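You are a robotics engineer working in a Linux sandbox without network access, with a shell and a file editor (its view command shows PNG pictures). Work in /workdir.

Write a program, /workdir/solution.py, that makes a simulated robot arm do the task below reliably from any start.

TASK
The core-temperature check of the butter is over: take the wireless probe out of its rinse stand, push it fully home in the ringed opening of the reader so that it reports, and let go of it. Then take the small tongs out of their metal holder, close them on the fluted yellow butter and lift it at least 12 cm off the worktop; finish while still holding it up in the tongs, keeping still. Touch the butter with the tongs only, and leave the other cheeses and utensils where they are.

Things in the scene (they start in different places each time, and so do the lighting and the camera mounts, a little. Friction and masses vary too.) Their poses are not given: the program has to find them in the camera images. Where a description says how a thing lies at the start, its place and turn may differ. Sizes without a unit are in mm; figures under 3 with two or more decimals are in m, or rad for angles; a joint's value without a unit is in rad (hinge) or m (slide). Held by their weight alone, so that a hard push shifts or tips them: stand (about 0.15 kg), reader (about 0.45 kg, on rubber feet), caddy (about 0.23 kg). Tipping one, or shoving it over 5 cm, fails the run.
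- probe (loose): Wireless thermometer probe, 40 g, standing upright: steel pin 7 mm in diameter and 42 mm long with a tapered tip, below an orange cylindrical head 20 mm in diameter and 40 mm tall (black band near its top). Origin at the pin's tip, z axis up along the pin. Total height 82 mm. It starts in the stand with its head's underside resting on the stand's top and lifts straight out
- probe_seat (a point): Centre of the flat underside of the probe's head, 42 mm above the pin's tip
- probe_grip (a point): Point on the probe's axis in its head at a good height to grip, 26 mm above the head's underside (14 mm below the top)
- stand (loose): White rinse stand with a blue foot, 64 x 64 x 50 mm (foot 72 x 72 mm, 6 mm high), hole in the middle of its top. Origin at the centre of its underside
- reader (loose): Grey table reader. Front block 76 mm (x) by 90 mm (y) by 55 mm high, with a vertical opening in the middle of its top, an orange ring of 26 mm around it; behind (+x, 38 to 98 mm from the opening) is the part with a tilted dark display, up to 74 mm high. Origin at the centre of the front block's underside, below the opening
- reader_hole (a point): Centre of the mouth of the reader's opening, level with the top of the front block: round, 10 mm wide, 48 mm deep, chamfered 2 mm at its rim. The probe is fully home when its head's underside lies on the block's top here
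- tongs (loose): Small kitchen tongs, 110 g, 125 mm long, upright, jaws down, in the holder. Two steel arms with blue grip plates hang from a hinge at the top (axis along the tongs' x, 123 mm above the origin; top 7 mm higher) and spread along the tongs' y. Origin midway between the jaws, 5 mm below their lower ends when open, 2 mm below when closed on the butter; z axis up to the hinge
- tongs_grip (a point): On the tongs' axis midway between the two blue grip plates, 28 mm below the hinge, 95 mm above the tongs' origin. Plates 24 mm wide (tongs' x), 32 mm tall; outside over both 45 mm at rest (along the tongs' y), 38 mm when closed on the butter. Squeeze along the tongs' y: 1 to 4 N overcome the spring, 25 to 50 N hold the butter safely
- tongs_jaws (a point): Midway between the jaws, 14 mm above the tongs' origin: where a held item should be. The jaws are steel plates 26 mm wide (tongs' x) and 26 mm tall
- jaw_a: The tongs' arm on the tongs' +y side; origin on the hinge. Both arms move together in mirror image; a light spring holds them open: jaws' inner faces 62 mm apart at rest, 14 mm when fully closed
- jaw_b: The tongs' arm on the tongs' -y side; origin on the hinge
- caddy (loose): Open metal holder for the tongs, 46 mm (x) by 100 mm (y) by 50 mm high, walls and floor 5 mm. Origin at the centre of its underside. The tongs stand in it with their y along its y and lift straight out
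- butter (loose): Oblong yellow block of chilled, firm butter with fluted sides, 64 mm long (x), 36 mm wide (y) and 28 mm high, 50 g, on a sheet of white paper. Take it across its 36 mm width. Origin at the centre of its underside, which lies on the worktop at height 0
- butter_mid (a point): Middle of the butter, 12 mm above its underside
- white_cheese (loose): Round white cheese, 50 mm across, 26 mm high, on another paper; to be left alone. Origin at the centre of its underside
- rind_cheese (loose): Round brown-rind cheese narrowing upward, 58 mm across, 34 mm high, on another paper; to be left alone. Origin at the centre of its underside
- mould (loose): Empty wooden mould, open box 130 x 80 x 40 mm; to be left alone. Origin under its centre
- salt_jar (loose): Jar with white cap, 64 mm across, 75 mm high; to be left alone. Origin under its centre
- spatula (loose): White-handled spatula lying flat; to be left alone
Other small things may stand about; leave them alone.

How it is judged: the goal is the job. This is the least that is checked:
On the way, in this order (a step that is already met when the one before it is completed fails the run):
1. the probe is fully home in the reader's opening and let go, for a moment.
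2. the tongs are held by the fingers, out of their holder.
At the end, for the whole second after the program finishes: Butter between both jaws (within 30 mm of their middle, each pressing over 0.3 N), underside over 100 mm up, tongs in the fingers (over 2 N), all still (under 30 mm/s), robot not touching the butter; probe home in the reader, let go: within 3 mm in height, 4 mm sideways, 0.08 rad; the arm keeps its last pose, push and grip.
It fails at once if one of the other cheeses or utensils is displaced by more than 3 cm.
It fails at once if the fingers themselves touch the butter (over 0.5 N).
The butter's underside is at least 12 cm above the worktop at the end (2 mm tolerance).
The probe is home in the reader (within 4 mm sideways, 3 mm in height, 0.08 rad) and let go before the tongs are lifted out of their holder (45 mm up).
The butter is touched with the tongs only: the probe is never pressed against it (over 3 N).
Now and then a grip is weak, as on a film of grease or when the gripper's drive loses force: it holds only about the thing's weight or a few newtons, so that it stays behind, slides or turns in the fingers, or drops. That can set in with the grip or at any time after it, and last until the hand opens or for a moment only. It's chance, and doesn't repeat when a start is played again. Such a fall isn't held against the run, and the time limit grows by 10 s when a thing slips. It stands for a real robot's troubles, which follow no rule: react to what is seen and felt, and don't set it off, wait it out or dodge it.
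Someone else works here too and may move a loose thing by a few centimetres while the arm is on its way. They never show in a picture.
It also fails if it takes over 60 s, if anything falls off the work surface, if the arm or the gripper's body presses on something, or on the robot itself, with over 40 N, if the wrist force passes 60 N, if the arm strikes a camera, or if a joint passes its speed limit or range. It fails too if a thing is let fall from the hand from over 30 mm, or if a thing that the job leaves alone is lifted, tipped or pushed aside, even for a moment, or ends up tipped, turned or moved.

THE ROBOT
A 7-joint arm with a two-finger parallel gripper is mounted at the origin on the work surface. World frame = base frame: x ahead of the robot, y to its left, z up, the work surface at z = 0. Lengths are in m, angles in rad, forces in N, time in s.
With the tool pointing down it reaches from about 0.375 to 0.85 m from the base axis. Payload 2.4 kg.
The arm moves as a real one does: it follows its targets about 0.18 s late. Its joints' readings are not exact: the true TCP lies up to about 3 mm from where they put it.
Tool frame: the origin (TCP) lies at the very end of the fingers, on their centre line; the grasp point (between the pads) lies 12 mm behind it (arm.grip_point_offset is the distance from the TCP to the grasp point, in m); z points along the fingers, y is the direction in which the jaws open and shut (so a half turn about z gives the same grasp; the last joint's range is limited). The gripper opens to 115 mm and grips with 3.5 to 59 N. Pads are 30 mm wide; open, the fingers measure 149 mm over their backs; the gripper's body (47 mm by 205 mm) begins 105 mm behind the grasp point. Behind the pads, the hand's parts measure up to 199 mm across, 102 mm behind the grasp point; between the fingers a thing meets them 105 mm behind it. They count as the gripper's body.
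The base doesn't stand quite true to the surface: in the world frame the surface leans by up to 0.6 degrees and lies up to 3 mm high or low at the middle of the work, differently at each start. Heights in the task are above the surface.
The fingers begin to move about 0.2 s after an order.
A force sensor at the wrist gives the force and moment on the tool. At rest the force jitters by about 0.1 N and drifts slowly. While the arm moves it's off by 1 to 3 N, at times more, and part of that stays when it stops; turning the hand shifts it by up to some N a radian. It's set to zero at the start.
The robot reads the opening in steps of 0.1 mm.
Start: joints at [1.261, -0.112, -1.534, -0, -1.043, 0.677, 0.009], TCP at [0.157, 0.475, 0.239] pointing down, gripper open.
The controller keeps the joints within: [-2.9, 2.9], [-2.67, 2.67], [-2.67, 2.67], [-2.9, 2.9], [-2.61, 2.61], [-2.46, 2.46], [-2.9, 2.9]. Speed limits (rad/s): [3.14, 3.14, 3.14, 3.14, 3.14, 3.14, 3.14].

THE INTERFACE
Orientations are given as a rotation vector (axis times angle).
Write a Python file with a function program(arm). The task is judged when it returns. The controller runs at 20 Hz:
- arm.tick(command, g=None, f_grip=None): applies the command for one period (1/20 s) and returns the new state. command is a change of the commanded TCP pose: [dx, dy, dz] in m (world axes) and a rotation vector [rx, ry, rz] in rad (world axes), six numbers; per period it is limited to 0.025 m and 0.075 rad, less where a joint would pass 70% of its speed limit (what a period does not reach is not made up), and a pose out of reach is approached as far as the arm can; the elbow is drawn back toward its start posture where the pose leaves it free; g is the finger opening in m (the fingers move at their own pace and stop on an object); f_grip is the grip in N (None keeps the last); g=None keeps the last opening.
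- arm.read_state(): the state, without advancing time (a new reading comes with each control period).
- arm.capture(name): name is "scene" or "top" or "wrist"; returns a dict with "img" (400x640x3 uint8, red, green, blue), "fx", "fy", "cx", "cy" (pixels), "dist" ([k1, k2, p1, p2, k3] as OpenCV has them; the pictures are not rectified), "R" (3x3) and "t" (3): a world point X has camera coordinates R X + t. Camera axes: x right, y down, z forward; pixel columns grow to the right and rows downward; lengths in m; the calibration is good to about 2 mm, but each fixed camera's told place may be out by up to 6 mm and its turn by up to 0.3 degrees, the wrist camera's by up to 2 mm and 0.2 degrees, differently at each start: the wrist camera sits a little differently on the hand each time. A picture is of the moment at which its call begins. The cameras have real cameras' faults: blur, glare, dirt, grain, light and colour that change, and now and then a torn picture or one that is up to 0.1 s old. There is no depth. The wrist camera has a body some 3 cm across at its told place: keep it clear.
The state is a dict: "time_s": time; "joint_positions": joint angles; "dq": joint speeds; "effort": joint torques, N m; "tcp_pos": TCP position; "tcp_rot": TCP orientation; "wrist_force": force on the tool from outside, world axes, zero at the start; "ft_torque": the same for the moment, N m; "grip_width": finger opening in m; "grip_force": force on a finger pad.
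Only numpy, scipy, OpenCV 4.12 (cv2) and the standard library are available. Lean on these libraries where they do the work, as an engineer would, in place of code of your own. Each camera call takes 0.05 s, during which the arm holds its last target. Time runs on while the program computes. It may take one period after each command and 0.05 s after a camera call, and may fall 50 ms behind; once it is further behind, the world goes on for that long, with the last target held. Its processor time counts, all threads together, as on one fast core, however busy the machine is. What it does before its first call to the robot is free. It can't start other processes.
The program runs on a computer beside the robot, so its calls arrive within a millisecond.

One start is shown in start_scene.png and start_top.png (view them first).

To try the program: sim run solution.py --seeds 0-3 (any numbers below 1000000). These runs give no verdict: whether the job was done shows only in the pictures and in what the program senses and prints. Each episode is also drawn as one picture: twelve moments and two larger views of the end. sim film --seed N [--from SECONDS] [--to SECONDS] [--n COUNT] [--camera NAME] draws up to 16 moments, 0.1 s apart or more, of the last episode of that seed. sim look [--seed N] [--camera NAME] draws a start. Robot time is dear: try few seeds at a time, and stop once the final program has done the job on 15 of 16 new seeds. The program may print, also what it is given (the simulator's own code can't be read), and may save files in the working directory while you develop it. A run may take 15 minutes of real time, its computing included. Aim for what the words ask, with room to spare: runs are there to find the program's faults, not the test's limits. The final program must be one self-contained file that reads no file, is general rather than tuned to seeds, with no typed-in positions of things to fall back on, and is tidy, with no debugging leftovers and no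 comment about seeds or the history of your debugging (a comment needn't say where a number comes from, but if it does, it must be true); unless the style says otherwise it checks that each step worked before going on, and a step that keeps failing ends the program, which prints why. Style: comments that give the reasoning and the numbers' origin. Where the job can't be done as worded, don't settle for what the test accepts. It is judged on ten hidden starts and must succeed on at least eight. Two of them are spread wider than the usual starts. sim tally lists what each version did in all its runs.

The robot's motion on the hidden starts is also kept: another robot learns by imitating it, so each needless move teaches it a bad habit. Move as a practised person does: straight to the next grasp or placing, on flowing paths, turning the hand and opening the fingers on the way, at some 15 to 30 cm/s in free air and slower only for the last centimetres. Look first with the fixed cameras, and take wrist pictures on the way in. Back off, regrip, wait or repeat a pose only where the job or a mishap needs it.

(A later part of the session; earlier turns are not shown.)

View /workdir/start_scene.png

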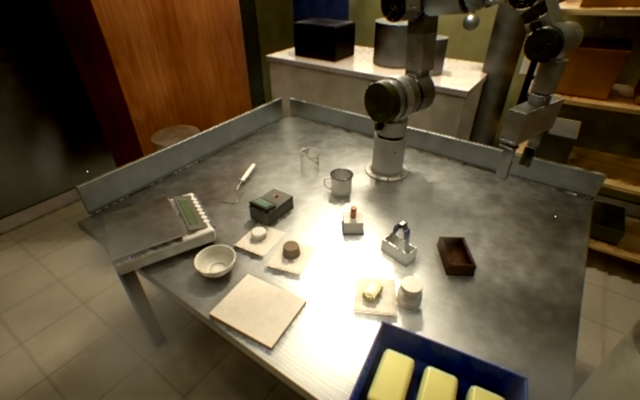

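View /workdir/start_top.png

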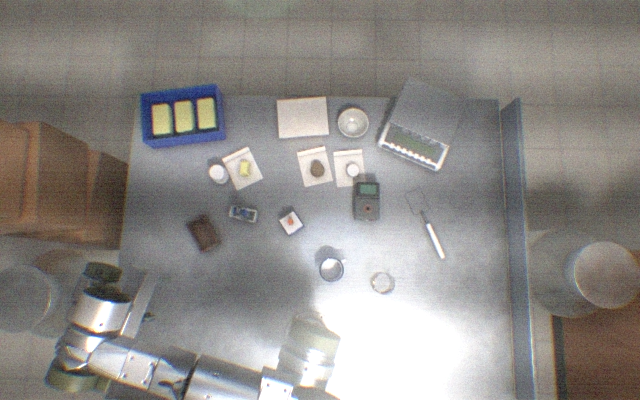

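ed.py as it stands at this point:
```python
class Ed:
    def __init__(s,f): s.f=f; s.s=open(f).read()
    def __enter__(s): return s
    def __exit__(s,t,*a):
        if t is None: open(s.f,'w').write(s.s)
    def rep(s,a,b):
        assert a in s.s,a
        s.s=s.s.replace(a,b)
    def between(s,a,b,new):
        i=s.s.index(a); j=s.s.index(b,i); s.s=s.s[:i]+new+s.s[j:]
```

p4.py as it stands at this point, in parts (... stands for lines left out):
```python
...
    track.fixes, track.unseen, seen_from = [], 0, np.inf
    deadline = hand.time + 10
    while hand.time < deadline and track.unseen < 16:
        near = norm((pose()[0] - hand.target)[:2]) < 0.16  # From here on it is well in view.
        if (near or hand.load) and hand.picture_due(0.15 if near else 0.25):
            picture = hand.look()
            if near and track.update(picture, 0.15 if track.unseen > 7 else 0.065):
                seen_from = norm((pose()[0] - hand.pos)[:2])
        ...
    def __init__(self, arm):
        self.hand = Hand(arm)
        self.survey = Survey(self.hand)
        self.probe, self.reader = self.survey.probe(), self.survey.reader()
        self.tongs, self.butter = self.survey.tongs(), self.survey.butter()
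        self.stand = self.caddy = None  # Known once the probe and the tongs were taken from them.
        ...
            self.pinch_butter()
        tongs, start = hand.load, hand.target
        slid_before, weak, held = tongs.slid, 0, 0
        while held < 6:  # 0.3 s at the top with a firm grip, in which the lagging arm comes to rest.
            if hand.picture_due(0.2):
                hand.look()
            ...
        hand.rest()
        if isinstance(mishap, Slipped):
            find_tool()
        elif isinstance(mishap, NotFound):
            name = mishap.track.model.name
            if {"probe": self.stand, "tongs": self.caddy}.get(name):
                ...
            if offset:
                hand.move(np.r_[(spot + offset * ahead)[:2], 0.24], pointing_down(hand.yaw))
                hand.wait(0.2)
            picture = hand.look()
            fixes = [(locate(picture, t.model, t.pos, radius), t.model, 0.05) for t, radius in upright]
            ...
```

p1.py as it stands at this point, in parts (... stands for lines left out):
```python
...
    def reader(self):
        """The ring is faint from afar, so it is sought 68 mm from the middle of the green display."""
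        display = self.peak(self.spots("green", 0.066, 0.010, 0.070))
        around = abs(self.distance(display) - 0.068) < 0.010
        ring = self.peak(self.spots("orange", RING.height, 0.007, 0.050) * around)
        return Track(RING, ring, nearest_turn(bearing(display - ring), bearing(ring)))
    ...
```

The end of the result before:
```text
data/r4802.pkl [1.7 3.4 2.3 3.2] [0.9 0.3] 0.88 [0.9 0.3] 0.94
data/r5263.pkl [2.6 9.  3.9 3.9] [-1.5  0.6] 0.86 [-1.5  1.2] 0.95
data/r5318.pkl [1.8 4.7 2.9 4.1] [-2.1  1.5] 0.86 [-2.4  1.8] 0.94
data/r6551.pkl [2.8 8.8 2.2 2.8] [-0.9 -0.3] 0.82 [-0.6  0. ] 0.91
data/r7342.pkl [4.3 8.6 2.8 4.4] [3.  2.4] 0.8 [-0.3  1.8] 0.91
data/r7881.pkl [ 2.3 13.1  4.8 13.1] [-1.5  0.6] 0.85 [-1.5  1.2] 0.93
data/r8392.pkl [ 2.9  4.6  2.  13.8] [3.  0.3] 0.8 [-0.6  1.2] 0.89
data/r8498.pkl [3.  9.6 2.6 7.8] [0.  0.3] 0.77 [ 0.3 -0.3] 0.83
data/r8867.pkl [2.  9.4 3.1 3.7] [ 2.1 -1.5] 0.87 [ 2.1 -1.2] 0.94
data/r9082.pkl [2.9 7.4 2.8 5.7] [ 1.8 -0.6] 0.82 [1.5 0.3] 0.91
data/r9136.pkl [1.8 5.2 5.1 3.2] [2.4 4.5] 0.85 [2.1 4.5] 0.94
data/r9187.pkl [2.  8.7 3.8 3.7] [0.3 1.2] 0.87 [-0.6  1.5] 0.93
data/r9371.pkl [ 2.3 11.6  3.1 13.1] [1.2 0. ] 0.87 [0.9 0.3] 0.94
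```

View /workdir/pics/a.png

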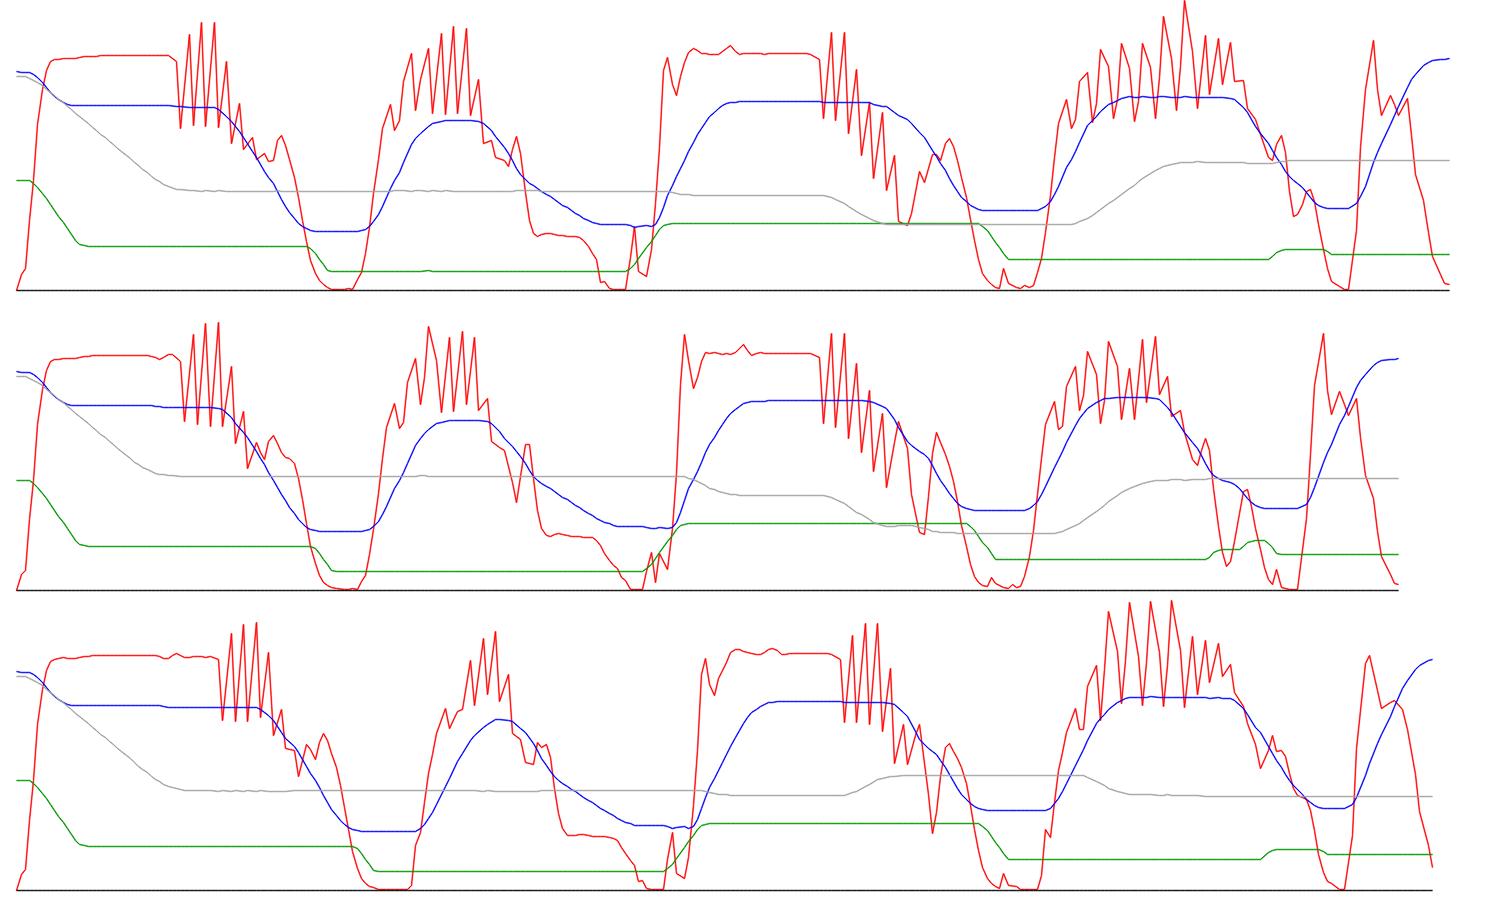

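```bash
cd /workdir; python3 - <<'E'
from ed import Ed
with Ed('p4.py') as e:
    e.between("        near = norm((pose()","            picture = hand.look()",'''        away = norm((pose()[0] - hand.target)[:2])
        near = away < 0.17  # From here on it is well in view.
        # Every picture holds the arm's target for a period, so few are taken at full speed.
        if (near or hand.load) and hand.picture_due(0.15 if away < 0.06 else 0.3 if near else 0.5):
''')
    e.rep("self.probe, self.reader = self.survey.probe(), self.survey.reader()","self.probe, self.reader = self.survey.probe(), self.survey.reader()")
    e.rep("elif isinstance(mishap, NotFound):","elif isinstance(mishap, NotFound) and not mishap.track.sure:")
    e.rep("held < 6:  # 0.3 s","held < 8:  # 0.4 s")
with Ed('p1.py') as e:
    e.rep("around = abs(self.distance(display) - 0.068) < 0.010","around = (abs(self.distance(display) - 0.068) < 0.010) & (self.distance(self.probe().pos) > 0.03)")
E
cat p1.py p2.py p3.py p4.py | grep -vE '\blog\((self|hand)' > solution.py; wc solution.py; cat solution.py | head -420
```

```bash
cd /workdir; sleep 1; sed -n '421,$p' solution.py; awk 'length>105{print FNR": "length}' solution.py
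```

```text
 1052  6618 51376 solution.py
"""Dock the thermometer probe in its reader, then lift the butter with the tongs.

The two fixed cameras give a rough place for everything. On the way to each thing the wrist
camera refines it by matching the thing's coloured silhouette, which also catches things that
somebody has moved. The same pictures show whether what is in the fingers has slid.

Units are m, rad, N and s. Sizes are from the task description unless marked as measured.
"""
from collections import namedtuple

import cv2
import numpy as np
from scipy import ndimage
from scipy.optimize import least_squares
from scipy.spatial.transform import Rotation

cv2.setNumThreads(1)  # All threads' time is charged, so more of them gain nothing.

MM = 1e-3
DT = 0.05
UP = np.array([0.0, 0.0, 1.0])
norm = np.linalg.norm


class Mishap(Exception):
    """A step did not work; it may be worth another try."""


class Slipped(Mishap):
    """What was in the fingers has left its grip."""


class NotFound(Mishap):
    """A thing is not where it was thought to be."""

    def __init__(self, track):
        super().__init__(f"the wrist camera does not find the {track.model.name}")
        self.track = track


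class GiveUp(Exception):
    """The job cannot be finished."""


# ------------------------------------------------------------------ what things look like

def box(xs, ys, zs):
    """Corners of a box whose limits are given in mm."""
    return MM * np.array([(x, y, z) for x in xs for y in ys for z in zs], float)


def drum(radius, *heights):
    """Circles about the z axis, given in mm."""
    a = np.linspace(0, 2 * np.pi, 24, endpoint=False)
    return MM * np.vstack([np.c_[radius * np.cos(a), radius * np.sin(a), np.full(24, z)]
                           for z in heights])


# height: of the reference point above the worktop. reach: half the side of its template.
# period: the turn after which it looks the same (0 if round). in_view: the least share of it that
# must be unhidden. parts: convex solids about the reference point, each with how strongly it
# shows the colour, painted in order.
Model = namedtuple("Model", "name colour height reach period in_view parts")


def tongs_parts():
    """Measured in wrist pictures: the plates are 5 mm thick, their sides look paler than their
    tops, and the steel arms mirror some blue between the plates and the hinge."""
    tops = [box((-12, 12), (s * 15.3, s * 20.5), (0,)) for s in (1, -1)]
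    lows = [box((-12, 12), (s * 19.3, s * 24.5), (-32,)) for s in (1, -1)]
    arms = [box((-11, 11), (s * 9, s * 16), (0,)) for s in (1, -1)]
    return ([(np.vstack(plate), 0.75) for plate in zip(tops, lows)] + [(arm, 0.5) for arm in arms]
            + [(top, 1.0) for top in tops] + [(box((-13, 13), (-6.5, 6.5), (8, 18)), 0.0)])


# Reference between the plates' upper edges. Both must show: one alone could be either.
TONGS = Model("tongs", "blue", 0.111, 0.038, np.pi, 0.9, tongs_parts())
# Reference at the top of the head, 40 mm over the 50 mm stand.
PROBE = Model("probe", "orange", 0.090, 0.028, 0, 0.7,
              [(drum(10, -40, 0), 0.7), (drum(10, 0), 1.0)])
# The 26 mm ring is a line a good 3 mm wide (measured).
RING = Model("reader", "orange", 0.055, 0.019, 0, 0.55,
             [(drum(14.7, 0), 1.0), (drum(11.3, 0), 0.0)])
DOCKED_PROBE = PROBE._replace(
    height=0.095, reach=0.032, parts=[(p - 0.040 * UP, 0.7 * w) for p, w in RING.parts] + PROBE.parts)
# Reference at half height; the flutes round off the ends of the 64 x 36 mm block.
BUTTER = Model("butter", "yellow", 0.014, 0.046, np.pi, 0.55,
               [(np.vstack([box((-26, 26), (-17, 17), (-14, 12)),
                            box((-31, 31), (-6, 6), (-14, 12))]), 1.0)])

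# Fallen things, with x toward their top end. The probe's black band (6 to 10 mm from the top,
# measured) and the splay of the tongs' plates tell the ends apart.
LAID = Rotation.from_euler("y", np.pi / 2)
LYING_PROBE = Model("probe", "bright orange", 0.010, 0.050, 2 * np.pi, 0.9,
                    [(LAID.apply(drum(10, -40, 0)), 1.0), (LAID.apply(drum(10, -10, -6)), 0.1)])
LYING_TONGS = Model("tongs", "blue", 0.013, 0.052, 2 * np.pi, 0.9,
                    [(LAID.apply(plate), 1.0) for plate, _ in TONGS.parts[:2]])

# How far a pixel leans to a colour. Yellow discounts red, to reject orange and brown rind;
# green discounts yellow and blue.
COLOURS = {
    "orange": lambda r, g, b: r - np.maximum(g, b),
    "bright orange": lambda r, g, b: (r - np.maximum(g, b)) * r / 140,  # Shows up the black band.
    "blue": lambda r, g, b: b - np.maximum(r, g),
    "yellow": lambda r, g, b: np.minimum(r, g) - b - np.maximum(r - g, 0),
    "green": lambda r, g, b: g - r - np.maximum(r - b, 0) - np.maximum(b - g, 0),
}


# ------------------------------------------------------------------ seeing

Fix = namedtuple("Fix", "pos yaw score")


class Picture:
    """A calibrated picture. `hidden` lists convex solids (world points) that block the view."""

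    def __init__(self, shot, hidden=()):
        self.img, self.hidden = shot["img"], hidden
        self.R, self.t, self.dist = (np.asarray(shot[k], float) for k in ("R", "t", "dist"))
        self.K = np.array([[shot["fx"], 0, shot["cx"]], [0, shot["fy"], shot["cy"]], [0, 0, 1]])
        self.eye = -self.R.T @ self.t
        # The middle of every view is mostly grey steel, which gives the white balance.
        grey = self.img[80:340:6, 120:520:6].reshape(-1, 3).astype(np.float32)
        grey = grey[(grey.max(1) < 245) & (grey.min(1) > 20)]
        self.gain = np.ones(3, np.float32)
        if len(grey) > 50:
            self.gain = np.median(grey.mean(1, keepdims=True) / grey, 0)

    def plan(self, corner, cell, shape):
        """The picture cast on the level plane through `corner` (rows along x, columns along y)."""
        to_camera = np.c_[self.R[:, 1] * cell, self.R[:, 0] * cell, self.R @ corner + self.t]
        u, v = cv2.initUndistortRectifyMap(self.K, self.dist, np.linalg.inv(to_camera), np.eye(3),
                                           shape[::-1], cv2.CV_32FC1)
        return cv2.remap(self.img, u, v, cv2.INTER_LINEAR).astype(np.float32)

    def tint(self, colour, corner, cell, shape):
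        """A colour's strength over such a plan."""
        plan = self.plan(corner, cell, shape)
        # Burnt-out pixels are left white: balancing them would paint glare with false colour.
        r, g, b = cv2.split(plan * (1 + (self.gain - 1) * np.minimum((255 - plan) / 30, 1)))
        # Dividing by brightness cancels shade; the 40 keeps grain in the dark from counting.
        return np.maximum(COLOURS[colour](r, g, b), 0) / (np.maximum(np.maximum(r, g), b) + 40)


def silhouette(parts, eye, cell, half, fine=3):
    """Solids as seen from `eye`, cast on the plane z = 0, `half` cells either side of the origin."""
    canvas = np.zeros((fine * (2 * half + 1),) * 2, np.float32)
    for points, strength in parts:
        xy = eye[:2] + (points[:, :2] - eye[:2]) * eye[2] / np.maximum(eye[2] - points[:, 2:], 0.01)
        pixels = (xy[:, ::-1] / cell + half + 0.5) * fine - 0.5
        hull = cv2.convexHull(np.round(pixels * 16).astype(np.int32))
        cv2.fillConvexPoly(canvas, hull, strength, shift=4)
    return cv2.resize(canvas, (2 * half + 1,) * 2, interpolation=cv2.INTER_AREA)


def match(picture, model, near, radius, cell, yaws):
    """Best correlation of the model's silhouette with the picture, over unhidden cells only."""
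    shift, half = int(radius / cell), int(model.reach / cell)
    n, eye = shift + half, picture.eye - near
    seen = 1 - silhouette([(solid - near, 1.0) for solid in picture.hidden], eye, cell, n, fine=1)
    tint = seen * picture.tint(model.colour, near - [n * cell, n * cell, 0], cell, seen.shape)

    def window_sum(image):
        return cv2.boxFilter(image, -1, (2 * half + 1,) * 2, normalize=False)[half:-half, half:-half]

    def correlate(image, kernel):
        return cv2.matchTemplate(image, kernel, cv2.TM_CCORR)

    count, tint_sum = np.maximum(window_sum(seen), 1), window_sum(tint)
    # A floor under the contrast, so that a faint stain of the right shape scores low.
    tint_var = window_sum(tint ** 2) - tint_sum ** 2 / count + count * 0.025 ** 2
    best = Fix(near, 0.0, 0.0)
    for yaw in yaws:
        turn = Rotation.from_rotvec(yaw * UP).as_matrix()
        shape = silhouette([(p @ turn.T, w) for p, w in model.parts], eye, cell, half)
        shape = cv2.GaussianBlur(shape, (0, 0), 0.8)
        shape_sum = correlate(seen, shape)
        shape_var = correlate(seen, shape ** 2) - shape_sum ** 2 / count
        score = correlate(tint, shape) - tint_sum * shape_sum / count
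        score /= np.sqrt(np.maximum(tint_var * shape_var, 1e-6))
        score[shape_sum < model.in_view * shape.sum()] = 0
        _, peak, _, (col, row) = cv2.minMaxLoc(score)
        if peak > best.score:
            best = Fix(near + [(row - shift) * cell, (col - shift) * cell, 0], yaw, peak)
    return best


def locate(picture, model, near, radius):
    """Place and turn of a thing at the height of `near`: a coarse search, then finer ones."""
    if not model.period:
        fix = match(picture, model, near, radius, 1.5 * MM, [0])
        return match(picture, model, fix.pos, 3 * MM, 0.3 * MM, [0])
    fix = match(picture, model, near, radius, 2 * MM, np.arange(0, model.period, np.radians(12)))
    guesses = [(fix.pos, fix.yaw)]
    if model.period > np.pi:  # Too coarse to tell the ends, about 36 mm apart: try both.
        guesses.append((fix.pos - 0.036 * heading(fix.yaw), fix.yaw + np.pi))
    fix = max((match(picture, model, pos, 6 * MM, MM, yaw + np.radians(np.arange(-9, 10, 3)))
               for pos, yaw in guesses), key=lambda f: f.score)
    return match(picture, model, fix.pos, 2 * MM, 0.6 * MM, fix.yaw + np.radians([-1, 0, 1]))


def nearest_turn(yaw, reference, period=np.pi):
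    """The angle nearest to `reference` that is equivalent to `yaw`."""
    return reference + (yaw - reference + period / 2) % period - period / 2


def bearing(point):
    return np.arctan2(point[1], point[0])


def heading(yaw):
    return np.array([np.cos(yaw), np.sin(yaw), 0.0])


class Track:
    """Where a thing is believed to be, kept up to date from wrist pictures."""

    GOOD = 0.62  # True matches mostly score 0.8 to 0.95 (measured).

    def __init__(self, model, xy, yaw=0.0):
        self.model, self.pos, self.yaw = model, np.r_[xy[:2], model.height], yaw
        self.fixes = []
        self.unseen = 0  # Pictures in a row without it.

    def update(self, picture, radius=0.065):
        """The default radius covers a shove of a few centimetres plus the fixed cameras' error."""
        fix = locate(picture, self.model, self.pos, radius)
        self.unseen = self.unseen + 1 if fix.score < self.GOOD else 0
        if self.unseen:
            return False
        if fix.score > 0.75 and norm(fix.pos - self.pos) > 0.012:
            self.fixes = []  # Clearly seen elsewhere: it has been moved.
        self.fixes = self.fixes[-2:] + [fix]  # The median of three outvotes the odd torn picture.
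        self.pos = np.median([f.pos for f in self.fixes], 0)
        if self.model.period:
            # Of equivalent turns, the one nearest the arm's bearing centres the last joint.
            period = self.model.period
            about = self.yaw if self.fixes[1:] else nearest_turn(fix.yaw, bearing(fix.pos), period)
            self.yaw = np.median([nearest_turn(f.yaw, about, period) for f in self.fixes])
        return True

    @property
    def sure(self):
        """Whether the latest picture and one more bear out the estimate."""
        agree = [norm(f.pos - self.pos) < 2 * MM for f in self.fixes]
        return sum(agree) >= 2 and agree[-1]


class Survey:
    """Rough places from the two fixed cameras.

    A thing is a spot of its colour that both cameras put in the same place when their pictures
    are cast on the plane at its height; like colours at other heights fall apart.
    """

    CELL = 3 * MM
    X, Y = np.meshgrid(np.arange(0.15, 0.86, CELL), np.arange(-0.6, 0.6, CELL), indexing="ij")
    # About the arm's reach, less its outer rim, where the blue crate of yellow blocks stands.
    WORKSPACE = (np.hypot(X, Y) > 0.33) & (np.hypot(X, Y) < 0.80)

    def __init__(self, hand):
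        self.pictures = hand.look("top"), hand.look("scene")
        self.searched = []  # Places where the wrist camera found nothing.

    def spots(self, colour, height, blur, size, merge=CELL):
        """Evidence for spots narrower than `size`; those within about `merge` count as one."""
        corner = np.array([self.X[0, 0], self.Y[0, 0], height])
        kernel = np.ones((int(size / self.CELL) | 1,) * 2, np.uint8)
        maps = []
        for picture in self.pictures:
            tint = picture.tint(colour, corner, self.CELL, self.X.shape)
            tint = cv2.GaussianBlur(tint, (0, 0), blur / self.CELL)
            maps.append(cv2.morphologyEx(tint, cv2.MORPH_TOPHAT, kernel))
        # The top view gives the place; the slanting one only has to agree to within 9 mm.
        maps[1] = cv2.dilate(maps[1], np.ones((7, 7), np.uint8)) + 0.01
        top, scene = (cv2.GaussianBlur(m, (0, 0), merge / self.CELL) for m in maps)
        return np.sqrt(top * scene) * self.WORKSPACE

    def peak(self, evidence):
        for place in self.searched:
            evidence = evidence * (self.distance(place) > 0.06)
        best = evidence.argmax()
        return np.array([self.X.flat[best], self.Y.flat[best]])

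    def distance(self, xy):
        return np.hypot(self.X - xy[0], self.Y - xy[1])

    def probe(self):
        return Track(PROBE, self.peak(self.spots("orange", 0.075, 0.005, 0.035)))

    def reader(self):
        """The ring is faint from afar, so it is sought 68 mm from the middle of the green display."""
        display = self.peak(self.spots("green", 0.066, 0.010, 0.070))
        around = (abs(self.distance(display) - 0.068) < 0.010) & (self.distance(self.probe().pos) > 0.03)
        ring = self.peak(self.spots("orange", RING.height, 0.007, 0.050) * around)
        return Track(RING, ring, nearest_turn(bearing(display - ring), bearing(ring)))

    def tongs(self):
        return Track(TONGS, self.peak(self.spots("blue", 0.100, 0.005, 0.040, merge=0.015)))

    def butter(self):
        """It is large enough for the top view to give its turn too, so the hand can turn early."""
        place = self.peak(self.spots("yellow", 0.022, 0.010, 0.070))
        fix = match(self.pictures[0], BUTTER, np.r_[place, BUTTER.height], 0.009, self.CELL,
                    np.arange(0, np.pi, np.radians(10)))
        return Track(BUTTER, place, nearest_turn(fix.yaw, bearing(place)))


# ------------------------------------------------------------------ moving

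def capped(vector, limit):
    length = norm(vector)
    return vector if length <= limit else vector * limit / length


def closing_speed(gap, top_speed, braking):
    """The velocity that closes `gap` soonest and can still brake to rest at its end."""
    step = braking * DT
    return capped(gap / DT, min(top_speed, np.sqrt(2 * braking * norm(gap) + step ** 2) - step))


def pointing_down(yaw, tilt=0.0):
    """Tool orientation with the wrist camera toward `yaw`; `tilt` swings the fingertips that way."""
    return Rotation.from_euler("ZY", [yaw, np.pi - tilt])


def yaw_of(rot):
    """The `yaw` of pointing_down() that gives this orientation."""
    return bearing(np.cross(rot.apply([0, 1, 0]), UP))


class Hand:
    """The arm, steered through a commanded pose whose speed changes smoothly."""

    # A picture costs a period, which the next command makes up for; two periods at these speeds
    # still fit the controller's 0.025 m and 0.075 rad.
    SPEED, TURN_SPEED = 0.248, 0.74

    def __init__(self, arm):
        self.arm, self.state = arm, arm.read_state()
        # The first readings sag up to 10 mm below the controller's target (measured), so the
        # target is taken from the stated start instead.
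        self.target = np.array([0.157, 0.475, 0.239])
        self.target_rot = pointing_down(self.yaw)
        self.velocity, self.spin = np.zeros(3), np.zeros(3)
        self.opening = self.squeeze = self.load = None
        self.periods = 1
        self.looked_at = -1.0
        # The wrist camera's calibration in the tool frame, and its error in place, once known.
        shot = arm.capture("wrist")
        self.mount = {"R": shot["R"] @ self.rot.as_matrix(), "t": shot["R"] @ self.pos + shot["t"]}
        self.camera_error = np.zeros(3)

    pos = property(lambda self: np.asarray(self.state["tcp_pos"]))
    rot = property(lambda self: Rotation.from_rotvec(self.state["tcp_rot"]))
    yaw = property(lambda self: yaw_of(self.rot))
    force = property(lambda self: np.asarray(self.state["wrist_force"]))
    width = property(lambda self: self.state["grip_width"])
    grip = property(lambda self: self.state["grip_force"])
    time = property(lambda self: self.state["time_s"])

    def look(self, camera="wrist"):
        """Take a picture. A wrist picture also serves to check on what is in the fingers."""
        self.periods, self.looked_at = 2, self.time
        shot = self.arm.capture(camera)
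        if camera != "wrist":
            return Picture(shot)
        # A late picture comes with its own, earlier pose, so the hand's is worked out from that.
        axes, origin = shot["R"].T @ self.mount["R"], shot["R"].T @ (self.mount["t"] - shot["t"])
        correction = self.mount["R"] @ self.camera_error
        picture = Picture({**shot, "t": shot["t"] + correction})
        if self.load:
            self.load.watch(Picture({**shot, "R": self.mount["R"], "t": self.mount["t"] + correction}),
                            lambda point: (point - origin) @ axes)
        inner = self.width / 2 / MM - 1  # The fingers are 30 x 17 mm; a little is added all round.
        solids = [box((-17, 17), (s * inner, s * (inner + 19)), (1, -90)) for s in (1, -1)]
        solids += self.load.solids() if self.load else []
        picture.hidden = [origin + solid @ axes.T for solid in solids]
        return picture

    def picture_due(self, interval=0.15):
        return self.time - self.looked_at > interval - DT / 2

    def turn_toward(self, rot):
        """Rotation vector toward `rot`, the way round that keeps the last joint in range."""
        now, then = (nearest_turn(yaw_of(r), bearing(self.target), 2 * np.pi)
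                     for r in (self.target_rot, rot))
        postponed = then - now - np.clip(then - now, -2.0, 2.0)
        return (Rotation.from_rotvec(-postponed * UP) * rot * self.target_rot.inv()).as_rotvec()

    def step(self, goal=None, rot=None, climb=0.2):
        """One period toward a pose (None: brake), at no more than `climb` up or down."""
        before, before_rot = self.target, self.target_rot
        spans = [DT]
        if self.periods > 1:
            # The controller silently cuts a step that takes a joint past 2.2 rad/s, so a
            # picture's period is made up only as far as the busiest joint's rate allows.
            base_rate = np.cross(before, self.velocity)[2] / (before[:2] @ before[:2])
            rate = abs(self.spin[2] - base_rate) + 2 * norm(self.spin[:2])
            spans.append(DT * np.clip(1.8 / max(rate, 0.1) - 1, 0, 1))
        for span in spans:
            gap = np.zeros(3) if goal is None else goal - self.target
            turn = np.zeros(3) if rot is None else self.turn_toward(rot)
            wanted = np.r_[closing_speed(gap[:2], self.SPEED, 0.6), closing_speed(gap[2:], climb, 0.6)]
            # Up to 1 m/s^2, a tenth of gravity: gentle on a light grip, and it rounds the corners.
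            self.velocity += capped(capped(wanted, self.SPEED) - self.velocity, 1.0 * span)
            self.spin += capped(closing_speed(turn, self.TURN_SPEED, 2.0) - self.spin, 3.0 * span)
            self.target = self.target + self.velocity * span
            self.target_rot = Rotation.from_rotvec(self.spin * span) * self.target_rot
        self.periods = 1
        command = np.r_[self.target - before, (self.target_rot * before_rot.inv()).as_rotvec()]
        self.state = self.arm.tick(command, self.opening, self.squeeze)

    def move(self, goal, rot, climb=0.2):
        """Move until the commanded pose has arrived."""
        while norm(goal - self.target) > MM or norm(self.turn_toward(rot)) > 0.01:
            self.step(goal, rot, climb)

    def rest(self):
```

```text
        """Come to rest in free air and, if the controller did cut a step, take up its real target."""
        self.wait(1.0, lambda: not self.velocity.any() and not self.spin.any())
        self.wait(0.3)
        self.wait(1.0, lambda: np.abs(self.state["dq"]).max() < 0.015)
        if norm(self.pos - self.target) > 2.5 * MM or norm(self.turn_toward(self.rot)) > 0.01:
            self.target, self.target_rot = self.pos, self.rot

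    def halt(self, height):
        """Stop at once with the target at `height`: on contact the lagging arm must not press on."""
        change = capped((height - self.target[2]) * UP, 0.024)
        self.target, self.periods = self.target + change, 1
        self.velocity, self.spin = np.zeros(3), np.zeros(3)
        self.state = self.arm.tick(np.r_[change, 0, 0, 0], self.opening, self.squeeze)

    def wait(self, seconds, until=lambda: False, goal=None, rot=None):
        """Let up to `seconds` pass; returns whether `until` came true."""
        end = self.time + seconds - DT / 2
        while not until() and self.time < end:
            self.step(goal, rot)
        return until()

    def rise(self, height):
        """Straight up past `height`, still moving, so that the next move curves on from there."""
        start = self.target
        while self.target[2] < height:
            goal, climb = np.r_[start[:2], height + 0.05], 0.2
            if self.load:
                # As the joints reverse, the fingertips swerve 4 to 5 mm toward the base (measured),
                # which would drag the holder along: start gently and lean the other way.
                gained = max(self.target[2] - start[2], 0)
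                climb = min(0.02 + 6 * gained, climb)
                goal += np.interp(gained, (0.004, 0.012), (3 * MM, MM)) * heading(bearing(start))
            self.step(goal, climb=climb)
            if self.load:
                self.load.feel()

    def release(self, opening):
        """Open the fingers and return as soon as they are clear of the thing."""
        clear = min(self.width + 6 * MM, opening - MM)
        self.opening, self.load = opening, None
        self.wait(1.0, lambda: self.width > clear and self.grip < 0.5)


# ------------------------------------------------------------------ things in the fingers

class Load:
    """A thing in the fingers, and how it sits there.

    `point` is its reference point in the tool frame, `tilt` the hand's tilt that holds it upright.
    Between the pads it can only slide along x and z and turn about y. All three shift the front
    and rear edges of its coloured part in the wrist picture, which repeat to about 0.2 mm
    (measured).
    """

    def __init__(self, hand, point, tilt=0.0):
        self.hand, self.point, self.tilt = hand, np.array(point, float), tilt
        self.gripped_at = self.depth
        self.first_view = self.edge_bias = None
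        self.readings = []

    @property
    def depth(self):
        """How far the fingertips reach down the thing's own axis from its reference point."""
        return pointing_down(0, self.tilt).apply(self.point)[2]

    @property
    def slid(self):
        return self.gripped_at - self.depth

    def in_tool(self, points):
        return self.point + pointing_down(0, self.tilt).inv().apply(points)

    def in_world(self, points):
        return self.hand.pos + self.hand.rot.apply(self.in_tool(points))

    def hand_pose(self, place, yaw):
        """The hand's pose that holds the thing upright with its reference point at `place`."""
        rot = pointing_down(yaw, self.tilt)
        return place - rot.apply(self.point), rot

    def seen_edges(self, view):
        """Where the two edges appear along x on the tool's plane z = 0, or None."""
        cell, first, half = 0.4 * MM, -0.055, self.strip()
        tint = view.tint(self.MODEL.colour, np.array([first, -half, 0]), cell, (275, int(2 * half / cell)))
        # Closing bridges the probe's black band.
        profile = ndimage.grey_closing(np.percentile(cv2.blur(tint, (5, 1)), 92, axis=1), 11)
        low, high = np.percentile(profile, (35, 85))
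        runs, count = ndimage.label(profile > low + max(0.02, 0.22 * (high - low)))
        if not count:
            return None
        run = np.flatnonzero(runs == 1 + np.argmax(np.bincount(runs, profile)[1:]))
        slope, rows = ndimage.gaussian_filter1d(profile, 1.2, order=1), np.arange(len(profile))
        weights = [(np.maximum(sign * slope, 0) ** 2 + 1e-12) * (abs(rows - end) <= 5)
                   for end, sign in ((run[0], 1), (run[-1], -1))]
        return first + cell * np.array([np.average(rows, weights=w) for w in weights])

    def expected_edges(self, eye, change=(0, 0, 0)):
        """The same two edges as they should appear after a `change` in x, z and tilt."""
        corners = (self.point + [change[0], 0, change[1]]
                   + pointing_down(0, self.tilt + change[2]).inv().apply(self.OUTLINE))
        x = eye[0] + (corners[:, 0] - eye[0]) * eye[2] / (eye[2] - corners[:, 2])
        return np.array([x.min(), x.max()])

    def watch(self, view, to_tool):
        """Follow the thing's place in the fingers from a picture calibrated to the tool frame."""
        edges = self.seen_edges(view)
        if edges is None:
            return
        if self.edge_bias is None:
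            # At the grip the thing is where the hand was aimed, so a small difference is only
            # the camera's error (up to 2 mm); a larger one is a torn picture.
            self.first_view, error = view, edges - self.expected_edges(view.eye)
            self.edge_bias = error if abs(error).max() < 3 * MM else np.zeros(2)
        edges = edges - self.edge_bias
        expected = self.expected_edges(view.eye)
        if any(self.front_edge_masked(view, to_tool, edge) for edge in (edges[0], expected[0])):
            edges[0] = edges[1] + expected[0] - expected[1]
        outward = (edges - expected) * [-1, 1]
        if abs(outward.min()) < self.NOISE < outward.max():
            # Grown at one end only: something of its colour lies behind it, like the stand's foot.
            edges = expected
        self.readings = self.readings[-1:] + [edges]
        # Two pictures running must agree, since one may be torn or dazzled.
        if len(self.readings) < 2 or abs(self.readings[0] - edges).max() > 3 * MM:
            return
        shift = np.median(self.readings + [expected], 0) - expected
        if abs(shift).max() < self.NOISE or not self.stirred(view):
            return
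        edges = expected + shift
        # Two edges for three unknowns: take the likeliest fit, gravity making a slide likelier
        # than a shift or a turn. A slide misjudged by 10 mm misplaces the far end by under 2 mm.
        spread = np.array([2.5 * MM, 10 * MM, 0.07])
        fit = least_squares(lambda c: np.r_[(self.expected_edges(view.eye, c * spread) - edges) / (0.3 * MM), c],
                            np.zeros(3))
        dx, dz, turn = fit.x * spread
        if dz < -0.012:  # Nothing slides far upward.
            return
        self.point, self.tilt = self.point + [dx, 0, dz], self.tilt + turn

    def front_edge_masked(self, view, to_tool, edge):
        """Whether the front edge cannot be trusted in this picture."""
        return False

    def stirred(self, view):
        """A second opinion on whether the thing has moved since the grip."""
        return True

    def feel(self):
        if self.hand.width < self.LEAST_WIDTH:
            raise Slipped(f"the {self.MODEL.name} slipped from the fingers")


class HeldProbe(Load):
    MODEL, LEAST_WIDTH, NOISE = PROBE, 0.014, 1.0 * MM
    OUTLINE = box((-9.3, 9.3), (0,), (0, -40))  # The head's colour ends 0.7 mm short (measured).
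    ring = None  # The reader's track, while the probe is on its way there.

    def strip(self):
        return 4 * MM

    def solids(self):
        return [self.in_tool(drum(12.5, 3, -43)), self.in_tool(drum(4.5, -40, -83))]

    def front_edge_masked(self, view, to_tool, edge):
        """Whether the reader's ring, orange too, lies behind that edge."""
        if self.ring is None:
            return False
        ring = to_tool(self.ring.pos)
        appears = view.eye[:2] + (ring - view.eye)[:2] * view.eye[2] / (view.eye[2] - ring[2])
        return norm(appears - [edge, 0]) < 0.017


class HeldTongs(Load):
    MODEL, LEAST_WIDTH, NOISE = TONGS, 0.026, 1.8 * MM
    OUTLINE = box((-12, 12), (0,), (0, -32))
    slack = 0

    def strip(self):
        return self.hand.width / 2 + MM

    def solids(self):
        # Half the jaws' gap: shut, on the butter and at rest.
        jaw = np.interp(self.hand.width / MM, (32, 38, 48), (7, 18, 31))
        arms = [np.vstack([box((-14, 14), (s * 8, s * 20), (0,)),
                           box((-15, 15), (s * (jaw - 3), s * (jaw + 5)), (-110,))]) for s in (1, -1)]
        return [self.in_tool(part) for part in arms + [box((-15, 15), (-22, 22), (20, -5))]]

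    def stirred(self, view):
        """Glare can wash the dark blue out, but not the outline of the black hinge: has that moved?"""
        def outline(picture, first, length):
            plan = picture.plan(np.array([first, -0.008, -0.045]), 0.4 * MM, (int(length / (0.4 * MM)), 40))
            return np.sqrt(abs(ndimage.gaussian_filter(np.log(plan.mean(2) + 20), 1.2, order=(1, 0))))

        fits = cv2.matchTemplate(outline(view, -0.040, 0.070), outline(self.first_view, -0.020, 0.038),
                                 cv2.TM_CCOEFF_NORMED)[:, 0]
        return fits.max() > fits[48:53].max() + 0.1  # Row 50 is no shift.

    def feel(self):
        """Held ajar, lost tongs leave the opening as it is, but their spring no longer presses."""
        super().feel()
        self.slack = self.slack + 1 if self.hand.grip < 0.2 else 0
        if self.slack > 5:
            raise Slipped("the tongs slipped from the fingers")


# ------------------------------------------------------------------ skills

def skirting(start, goal):
    """Where to head for `goal` without cutting inside the arm's inner reach of 0.375 m."""
    keep_out = min(0.40, norm(goal), norm(start)) - MM
    way = goal - start
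    along = -start @ way / max(way @ way, 1e-9)
    if not 0 < along < 1 or norm(start + along * way) >= keep_out:
        return goal
    side = np.sign(nearest_turn(bearing(goal) - bearing(start), 0, 2 * np.pi))
    tangent = bearing(-start) - side * np.arcsin(keep_out / norm(start))
    return start + norm(way) * np.array([np.cos(tangent), np.sin(tangent)])


def approach(hand, track, pose, hover, cruise, on_final=None):
    """Fly to `pose()` at `cruise` above it and funnel down, refining `track` on the way.

    Returns, still sinking, at `hover` above the pose. The hand only stops there if the thing
    has not yet been seen well or the hand is not yet in line.
    """
    track.fixes, track.unseen, seen_from = [], 0, np.inf
    deadline = hand.time + 10
    while hand.time < deadline and track.unseen < 16:
        away = norm((pose()[0] - hand.target)[:2])
        near = away < 0.17  # From here on it is well in view.
        # Every picture holds the arm's target for a period, so few are taken at full speed.
        if (near or hand.load) and hand.picture_due(0.15 if away < 0.06 else 0.3 if near else 0.5):
            picture = hand.look()
            if near and track.update(picture, 0.15 if track.unseen > 7 else 0.065):
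                seen_from = norm((pose()[0] - hand.pos)[:2])
        goal, rot = pose()
        away = norm((goal - hand.target)[:2])
        # Only a view from nearly overhead is trusted: the worktop's height is uncertain, which
        # throws slanting views off.
        known = track.sure and seen_from < 0.045
        ready = known and away < 3 * MM and norm(hand.turn_toward(rot)) < 0.04
        if ready and on_final:
            on_final()
        if ready and hand.target[2] < goal[2] + hover:
            return
        if track.unseen > 2 and away < 0.05 and not known:
            # It may have been pushed behind the fingers: draw back to see past them.
            goal, away = goal - 0.035 * heading(hand.yaw), 0.035
        height = goal[2] if ready else goal[2] + min(cruise, hover + 1.2 * away)
        hand.step(np.r_[skirting(hand.target[:2], goal[:2]), height], rot,
                  climb=0.2 if height > hand.target[2] else 0.14)
        if hand.load:
            hand.load.feel()
    raise NotFound(track)


def descend(hand, goal, rot, speed=0.14):
    """Down to `goal`, backing off if something is in the way. Returns just before arriving, so
    that an order to the fingers, which take 0.2 s to respond, costs no pause."""
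    free = hand.force[2]
    while hand.target[2] > goal[2] + 4 * MM:
        hand.step(goal, rot, speed)
        if hand.force[2] - free > 6:  # Twice what the moving sensor is usually off by.
            hand.halt(hand.pos[2] + 0.005)
            raise Mishap("something is in the way")


def close_on(hand, goal, rot, squeeze, widths):
    """Close the fingers while settling on a pose; whether they hold firmly at the right width."""
    hand.opening, hand.squeeze = 0.0, squeeze
    firm = hand.wait(1.0, lambda: hand.grip > 0.7 * squeeze, goal, rot)
    return firm and widths[0] < hand.width < widths[1]


def press_down(hand, goal, rot, speed, beyond):
    """Feel the way down to `goal` and up to `beyond` past it, at `speed(height above goal)`.

    Gives way to sideways force. Returns the height above `goal` of the first contact, or None.
    """
    free, aside = hand.force, np.zeros(3)
    while hand.target[2] > goal[2] - beyond:
        hand.step(goal + aside - (beyond + 0.01) * UP, rot, speed(hand.target[2] - goal[2]))
        if hand.load:
            hand.load.feel()
        push = hand.force - free
        if push[2] > 4.5:
            return hand.pos[2] - goal[2]
        # Beyond the sensor's 2 N of doubt; slowly, as the stiff arm answers four periods late.
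        aside[:2] += 0.08 * MM * (push[:2] - capped(push[:2], 2.0))
        free = free + 0.2 * capped(push, 0.5)  # Follows the sensor's drift, but not a contact.
    return None


def set_down(hand, goal, rot, beyond=0.012):
    """Lower the hand until it or its load stands on something near `goal`, and ease off."""
    press_down(hand, goal, rot, lambda left: np.interp(left, (0.004, 0.04), (0.02, 0.12)), beyond)
    hand.halt(hand.pos[2] + MM)


# ------------------------------------------------------------------ the job

class Job:
    """What is known about the scene, and the steps of the job."""

    # Reference points in the tool frame. Fingertips 11 mm above the probe head's underside leave
    # room for the height errors and much of the head to slide on; on the tongs the pads' grasp
    # point is at the middle of the plates.
    PROBE_GRIP = np.array([0, 0, -0.029])
    TONGS_GRIP = np.array([0, 0, -0.028])
    PROBE_SQUEEZE = 22  # Ample for 40 g, yet it slides before a knock nears the 60 N limit.
    TONGS_SQUEEZE = 38  # The middle of the 25 to 50 N that hold the butter safely.
< truncated lines 312-329 >
...elf.find_probe)
        self.persist(self.lift_butter, self.find_tongs)

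    def persist(self, step, find_tool, tries=6):
        """Do a step, and after a mishap put things in order and do it again."""
        mishap = None
        for _ in range(tries):
            try:
                if mishap:
                    self.regroup(mishap, find_tool)
                return step()
            except Mishap as trouble:
                mishap = trouble
                print(f"{self.hand.time:.1f} s: {mishap}")
        raise GiveUp(f"{step.__name__} failed {tries} times, last because {mishap}")

    def pick(self, track, grip, opening, squeeze, widths, cruise):
        """Close the fingers on an upright thing."""
        hand = self.hand

        def pose():
            rot = pointing_down(track.yaw)
            return track.pos - rot.apply(grip), rot

        hand.opening = opening
        approach(hand, track, pose, 0.06, cruise)  # At 60 mm the fingertips clear the tongs' hinge.
        descend(hand, *pose())
        if not close_on(hand, *pose(), squeeze, widths):
            raise Mishap(f"no firm grip on the {track.model.name}")

    # -------------------------------------------------------------- the probe

    def take_probe(self):
        hand = self.hand
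        if self.probe.model.period:
            hand.load = HeldProbe(hand, *self.stand_up(self.probe, self.PROBE_SQUEEZE, self.ON_PROBE, 0.012))
            return
        # Gripped square to the reader, the fingers will open along it, clear of its display.
        self.probe.yaw = self.reader.yaw
        self.pick(self.probe, self.PROBE_GRIP, 0.046, self.PROBE_SQUEEZE, self.ON_PROBE, 0.135)
        self.stand = self.stand or Track(PROBE, self.probe.pos)
        hand.load = HeldProbe(hand, self.PROBE_GRIP)
        # The fingers have centred the probe, so if it seems off centre, the camera is.
        picture, top = hand.look(), hand.load.in_world(np.zeros(3))
        picture.hidden = ()
        fix = match(picture, PROBE, top, 4 * MM, 0.3 * MM, [0])
        error = hand.camera_error[1] + hand.rot.inv().apply(fix.pos - top)[1]
        if fix.score > 0.8 and abs(error) < 3 * MM:
            hand.camera_error[1] = error
        hand.rise(hand.target[2] + 0.052)  # The 42 mm pin is out.

    def dock_probe(self):
        hand, reader = self.hand, self.reader
        if not hand.load:
            self.take_probe()
        probe = hand.load
        probe.ring = reader
        # A steeply tilted hand keeps leaning sideways, where the arm has room.
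        yaw = reader.yaw if abs(probe.tilt) < 0.5 else hand.yaw
        # If a fresh look has not cured a miss, try to either side in the one direction in which
        # the pads do not fix the pin.
        nudge = (0, 0, 2.5, -2.5, 5, -5)[self.misses] * MM * heading(yaw)

        def pose():
            return probe.hand_pose(reader.pos + 0.040 * UP + nudge, yaw)

        def speed(left):
            """Slower as the tip reaches the mouth, 42 mm out; slowest onto the seat, since the
            arm is as stiff as 6 N/mm (measured)."""
            return np.interp(left, (0.002, 0.012, 0.045, 0.068), (0.02, 0.055, 0.055, 0.12))

        approach(hand, reader, pose, 0.068, 0.11)
        above = press_down(hand, *pose(), speed, beyond=0.025)
        if above is None or above > 0.018:  # More than a slide in the fingers can explain.
            hand.halt(hand.pos[2] + 2 * MM)
            self.misses += 1
            raise Mishap("the probe did not go into the opening")
        # Push it home with some 10 N and ease off again, all within the fingers' delay.
        hand.halt(hand.pos[2] - 1.5 * MM)
        hand.opening = 0.07
        hand.step()
        hand.halt(hand.pos[2])
        hand.release(0.07)
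        for height in (0.07, 0.085, 0.10):
            hand.rise(height)
            fix = locate(hand.look(), DOCKED_PROBE, reader.pos + 0.040 * UP, 0.02)
            # In the slanting view a head that stands proud seems shifted away from the camera.
            shift = (fix.pos - reader.pos) * [1, 1, 0]
            if fix.score > Track.GOOD and norm(shift) < 7 * MM and shift @ heading(yaw) > -4.5 * MM:
                hand.rise(0.10)
                return
        raise Slipped("the probe is not seen home in the reader")

    # -------------------------------------------------------------- the tongs and the butter

    def take_tongs(self):
        """Returns whether they already hold the butter, having been left standing astride it."""
        hand = self.hand
        if self.tongs.model is LYING_TONGS:
            self.return_tongs()
        self.pick(self.tongs, self.TONGS_GRIP, 0.07, self.TONGS_SQUEEZE, self.ON_TONGS, 0.11)
        self.caddy = self.caddy or Track(TONGS, self.tongs.pos, self.tongs.yaw)
        hand.load = HeldTongs(hand, self.TONGS_GRIP)
        hand.look()
        astride = norm((self.tongs.pos - self.butter.pos)[:2]) < 0.04 and hand.width > self.ON_BUTTER[0]
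        if not astride:
            hand.rise(hand.target[2] + 0.06)  # Out of the 50 mm holder.
        return astride

    def spread_jaws(self):
        """Open the jaws to some 52 mm: 43 mm at the fingers if these touch 40 mm from the hinge.

        Only the spring, about 1.5 N (measured), holds the tongs then, so they travel firmly shut
        and are spread for the last centimetres only.
        """
        self.hand.opening = 0.038 + 0.005 * min(self.hand.load.depth + 0.012, 0.044) / 0.040

    def pinch_butter(self):
        hand, tongs, butter = self.hand, self.hand.load, self.butter

        def pose():
            return tongs.hand_pose(butter.pos + self.OVER_BUTTER, butter.yaw)

        approach(hand, butter, pose, 0.045, 0.115, self.spread_jaws)
        hand.wait(0.6, lambda: hand.width > hand.opening - 1.5 * MM,
                  pose()[0] + 0.028 * UP, pose()[1])  # No lower than the butter's top until open.
        tongs.feel()
        descend(hand, *pose(), speed=0.1)
        if not close_on(hand, *pose(), self.TONGS_SQUEEZE, self.ON_BUTTER):
            tongs.feel()
            if hand.grip < 0.5 * self.TONGS_SQUEEZE:
                self.leave_tongs("the grip on the tongs is weak")
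            self.spread_jaws()
            hand.wait(0.3)
            raise Mishap("the jaws did not close across the butter")

    def leave_tongs(self, reason):
        """Stand the tongs on the worktop astride the butter, to be gripped afresh."""
        hand, tongs = self.hand, self.hand.load
        self.tongs = Track(TONGS, tongs.in_world(-self.OVER_BUTTER), hand.yaw)
        set_down(hand, *tongs.hand_pose(self.tongs.pos, hand.yaw), beyond=0.005)
        hand.release(0.07)
        raise Mishap(reason)

    def lift_butter(self):
        hand = self.hand
        if hand.load or not self.take_tongs():
            self.pinch_butter()
        tongs, start = hand.load, hand.target
        slid_before, weak, held = tongs.slid, 0, 0
        while held < 8:  # 0.4 s at the top with a firm grip, in which the lagging arm comes to rest.
            if hand.picture_due(0.2):
                hand.look()
            slid = tongs.slid - slid_before
            top = start + (self.LIFT + max(slid, 0)) * UP
            hand.step(top)
            tongs.feel()
            # Firmly squeezed, the tongs stay this far open only with the butter between the jaws.
            if hand.width < self.ON_BUTTER[0]:
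                raise Mishap("the butter slipped from the jaws")
            if slid > 8 * MM:
                self.leave_tongs("the tongs are sliding in the fingers")
            weak = weak + 1 if hand.grip < 0.5 * self.TONGS_SQUEEZE else 0
            held = held + 1 if not weak and norm(top - hand.target) < MM else 0
            if weak > 6:  # The opening tells nothing now, so look.
                if locate(hand.look(), BUTTER, tongs.in_world(-self.OVER_BUTTER), 0.02).score > 0.82:
                    self.leave_tongs("the grip on the tongs has gone weak")
                raise Mishap("the grip went weak and the butter dropped")

    # -------------------------------------------------------------- after a mishap

    def regroup(self, mishap, find_tool):
        """Get clear, and find out anew where things are if that is in doubt."""
        hand = self.hand
        if isinstance(mishap, Slipped):
            hand.load = None
            hand.wait(0.3)
            if hand.grip > 0.5 and hand.width > 4 * MM:
                # Still caught by its very top: put it down rather than let it fall.
                press_down(hand, hand.target * [1, 1, 0] + 0.05 * UP, hand.target_rot, lambda _: 0.05, 0)
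                hand.halt(hand.pos[2] + MM)
        if not hand.load:
            hand.release(0.07)
        hand.rise(0.15)  # Braking carries on to about 0.17 m, which gives a good view.
        hand.rest()
        if isinstance(mishap, Slipped):
            find_tool()
        elif isinstance(mishap, NotFound) and not mishap.track.sure:
            name = mishap.track.model.name
            if {"probe": self.stand, "tongs": self.caddy}.get(name):
                find_tool()
            else:  # The fixed cameras were misled: go to their next best place.
                self.survey.searched.append(mishap.track.pos)
                setattr(self, name, getattr(self.survey, name)())

    def find(self, upright, lying):
        """Look around for a lost tool: first at the (track, radius) places where it may still
        stand, then anywhere near for one of the `lying` models."""
        hand = self.hand
        spot, ahead = hand.target, heading(hand.yaw)
        hand.release(0.11)  # Wide open, the fingers hide least.
        for offset in (0, -0.08, 0.06):
            if offset:
                hand.move(np.r_[(spot + offset * ahead)[:2], 0.24], pointing_down(hand.yaw))
                hand.wait(0.2)
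            picture = hand.look()
            fixes = [(locate(picture, t.model, t.pos, radius), t.model, 0.05) for t, radius in upright]
            if max(fix.score for fix, _, _ in fixes) < 0.8:
                fixes += [(locate(picture, m, np.r_[spot[:2], m.height], 0.17), m, 0) for m in lying]
            # Seen aslant, an upright thing also resembles a lying one, hence the small bonus.
            fix, model, _ = max(fixes, key=lambda entry: entry[0].score + entry[2])
            if fix.score > 0.7:
                return Track(model, fix.pos, nearest_turn(fix.yaw, bearing(fix.pos), model.period or np.pi))
        raise GiveUp(f"the {lying[0].name} fell and cannot be found in a way that can be gripped")

    def find_probe(self):
        in_reader = Track(DOCKED_PROBE, self.reader.pos)
        on_a_block = LYING_PROBE._replace(height=0.063)  # On the stand or the reader.
        self.probe = self.find([(self.stand, 0.012), (in_reader, 0.006)], [LYING_PROBE, on_a_block])

    def find_tongs(self):
        below = Track(TONGS, self.hand.pos)
        self.tongs = self.find([(self.caddy, 0.035), (below, 0.08)], [LYING_TONGS])

    def stand_up(self, track, squeeze, widths, hold):
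        """Take up a lying tool and turn it upright; returns its point and tilt in the hand.

        The hand cannot lie flat on the worktop, so the quarter turn is split: grip with the hand
        tilted 45 degrees one way, then tilt it 45 degrees the other way. The tool is first laid
        on the rinse stand, where the tilted hand is clear of everything else. The pads' lower
        corners take it `hold` below its reference point.
        """
        hand, wide = self.hand, widths[1] + 0.018
        half = LYING_TONGS.height if track.model is LYING_TONGS else LYING_PROBE.height

        def pose():
            # The last joint stops 0.24 rad short of a half turn; the pads square up the rest.
            middle = bearing(track.pos)
            yaw = np.clip(nearest_turn(track.yaw, middle, 2 * np.pi), middle - 2.8, middle + 2.8)
            return track.pos - 0.018 * heading(track.yaw) - half * UP, pointing_down(yaw)

        def grip(goal, rot):
            hand.move(goal, rot)
            if not close_on(hand, goal, rot, squeeze, widths):
                raise Slipped(f"no firm grip on the fallen {track.model.name}")

        def check():
            if hand.width < widths[0]:
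                raise Slipped(f"the {track.model.name} slipped from the fingers")

        hand.opening = wide
        approach(hand, track, pose, 0.14, 0.18)
        set_down(hand, *pose())  # The fingertips find the surface by touch.
        grip(np.r_[pose()[0][:2], hand.target[2] + 2 * MM], pose()[1])

        # Top end to the robot's right, where nothing tall stands. The tongs' weight lies
        # farther from the grip than the probe's, and must be over the stand.
        yaw = bearing(self.stand.pos) - np.pi / 2
        out, rot = heading(yaw), pointing_down(yaw)
        place = np.r_[self.stand.pos[:2], 0.053] + (0.020 if track.model is LYING_TONGS else 0.008) * out
        hand.rise(0.14)
        hand.move(place + 0.11 * UP, rot)
        check()
        set_down(hand, place, rot)
        surface = hand.target[2] - 4 * MM
        top = np.r_[hand.target[:2], surface + half] + 0.018 * out
        hand.release(wide - 0.012 if track.model is not LYING_TONGS else wide)  # The probe could roll.

        corner = 0.015 * np.sin(np.pi / 4)  # How far a tilted pad's corner is below and behind the TCP.
        goal = np.r_[(top - (hold + corner) * out)[:2], surface + corner + 3 * MM]
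        rot = pointing_down(yaw, -np.pi / 4)
        hand.move(goal + 6 * MM * UP, rot)
        hand.wait(0.5)  # The fingertips dip some 3 mm while the hand tilts (measured).
        grip(goal, rot)
        point = hand.rot.inv().apply(top - hand.pos) * [1, 0, 1]
        hand.rise(0.12)
        hand.move(np.r_[goal[:2], 0.22], pointing_down(yaw, np.pi / 4))
        hand.rest()
        check()
        return point, np.pi / 4

    def return_tongs(self):
        """Stand fallen tongs in their holder again, from where they can be gripped properly."""
        hand = self.hand
        tongs = HeldTongs(hand, *self.stand_up(self.tongs, self.TONGS_SQUEEZE, self.ON_TONGS, 0.004))
        hand.load = tongs
        goal, rot = tongs.hand_pose(self.caddy.pos, self.caddy.yaw)
        hand.move(goal + 0.11 * UP, rot)
        hand.rest()
        above = press_down(hand, goal, rot, lambda left: np.interp(left, (0.005, 0.07), (0.02, 0.08)), 0.012)
        hand.halt(hand.pos[2] + MM)
        if above is None or above > 0.02:
            raise GiveUp("the fallen tongs do not go back into their holder")
        hand.release(0.07)
        hand.rise(0.16)
        self.tongs = Track(TONGS, self.caddy.pos, self.caddy.yaw)


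def program(arm):
    try:
        Job(arm).run()
        print("Done: the probe is home and the butter is held up in the tongs.")
    except GiveUp as reason:
        print(f"Stopped: {reason}")
504: 107
553: 113
611: 108
784: 109
961: 108
1038: 109
```

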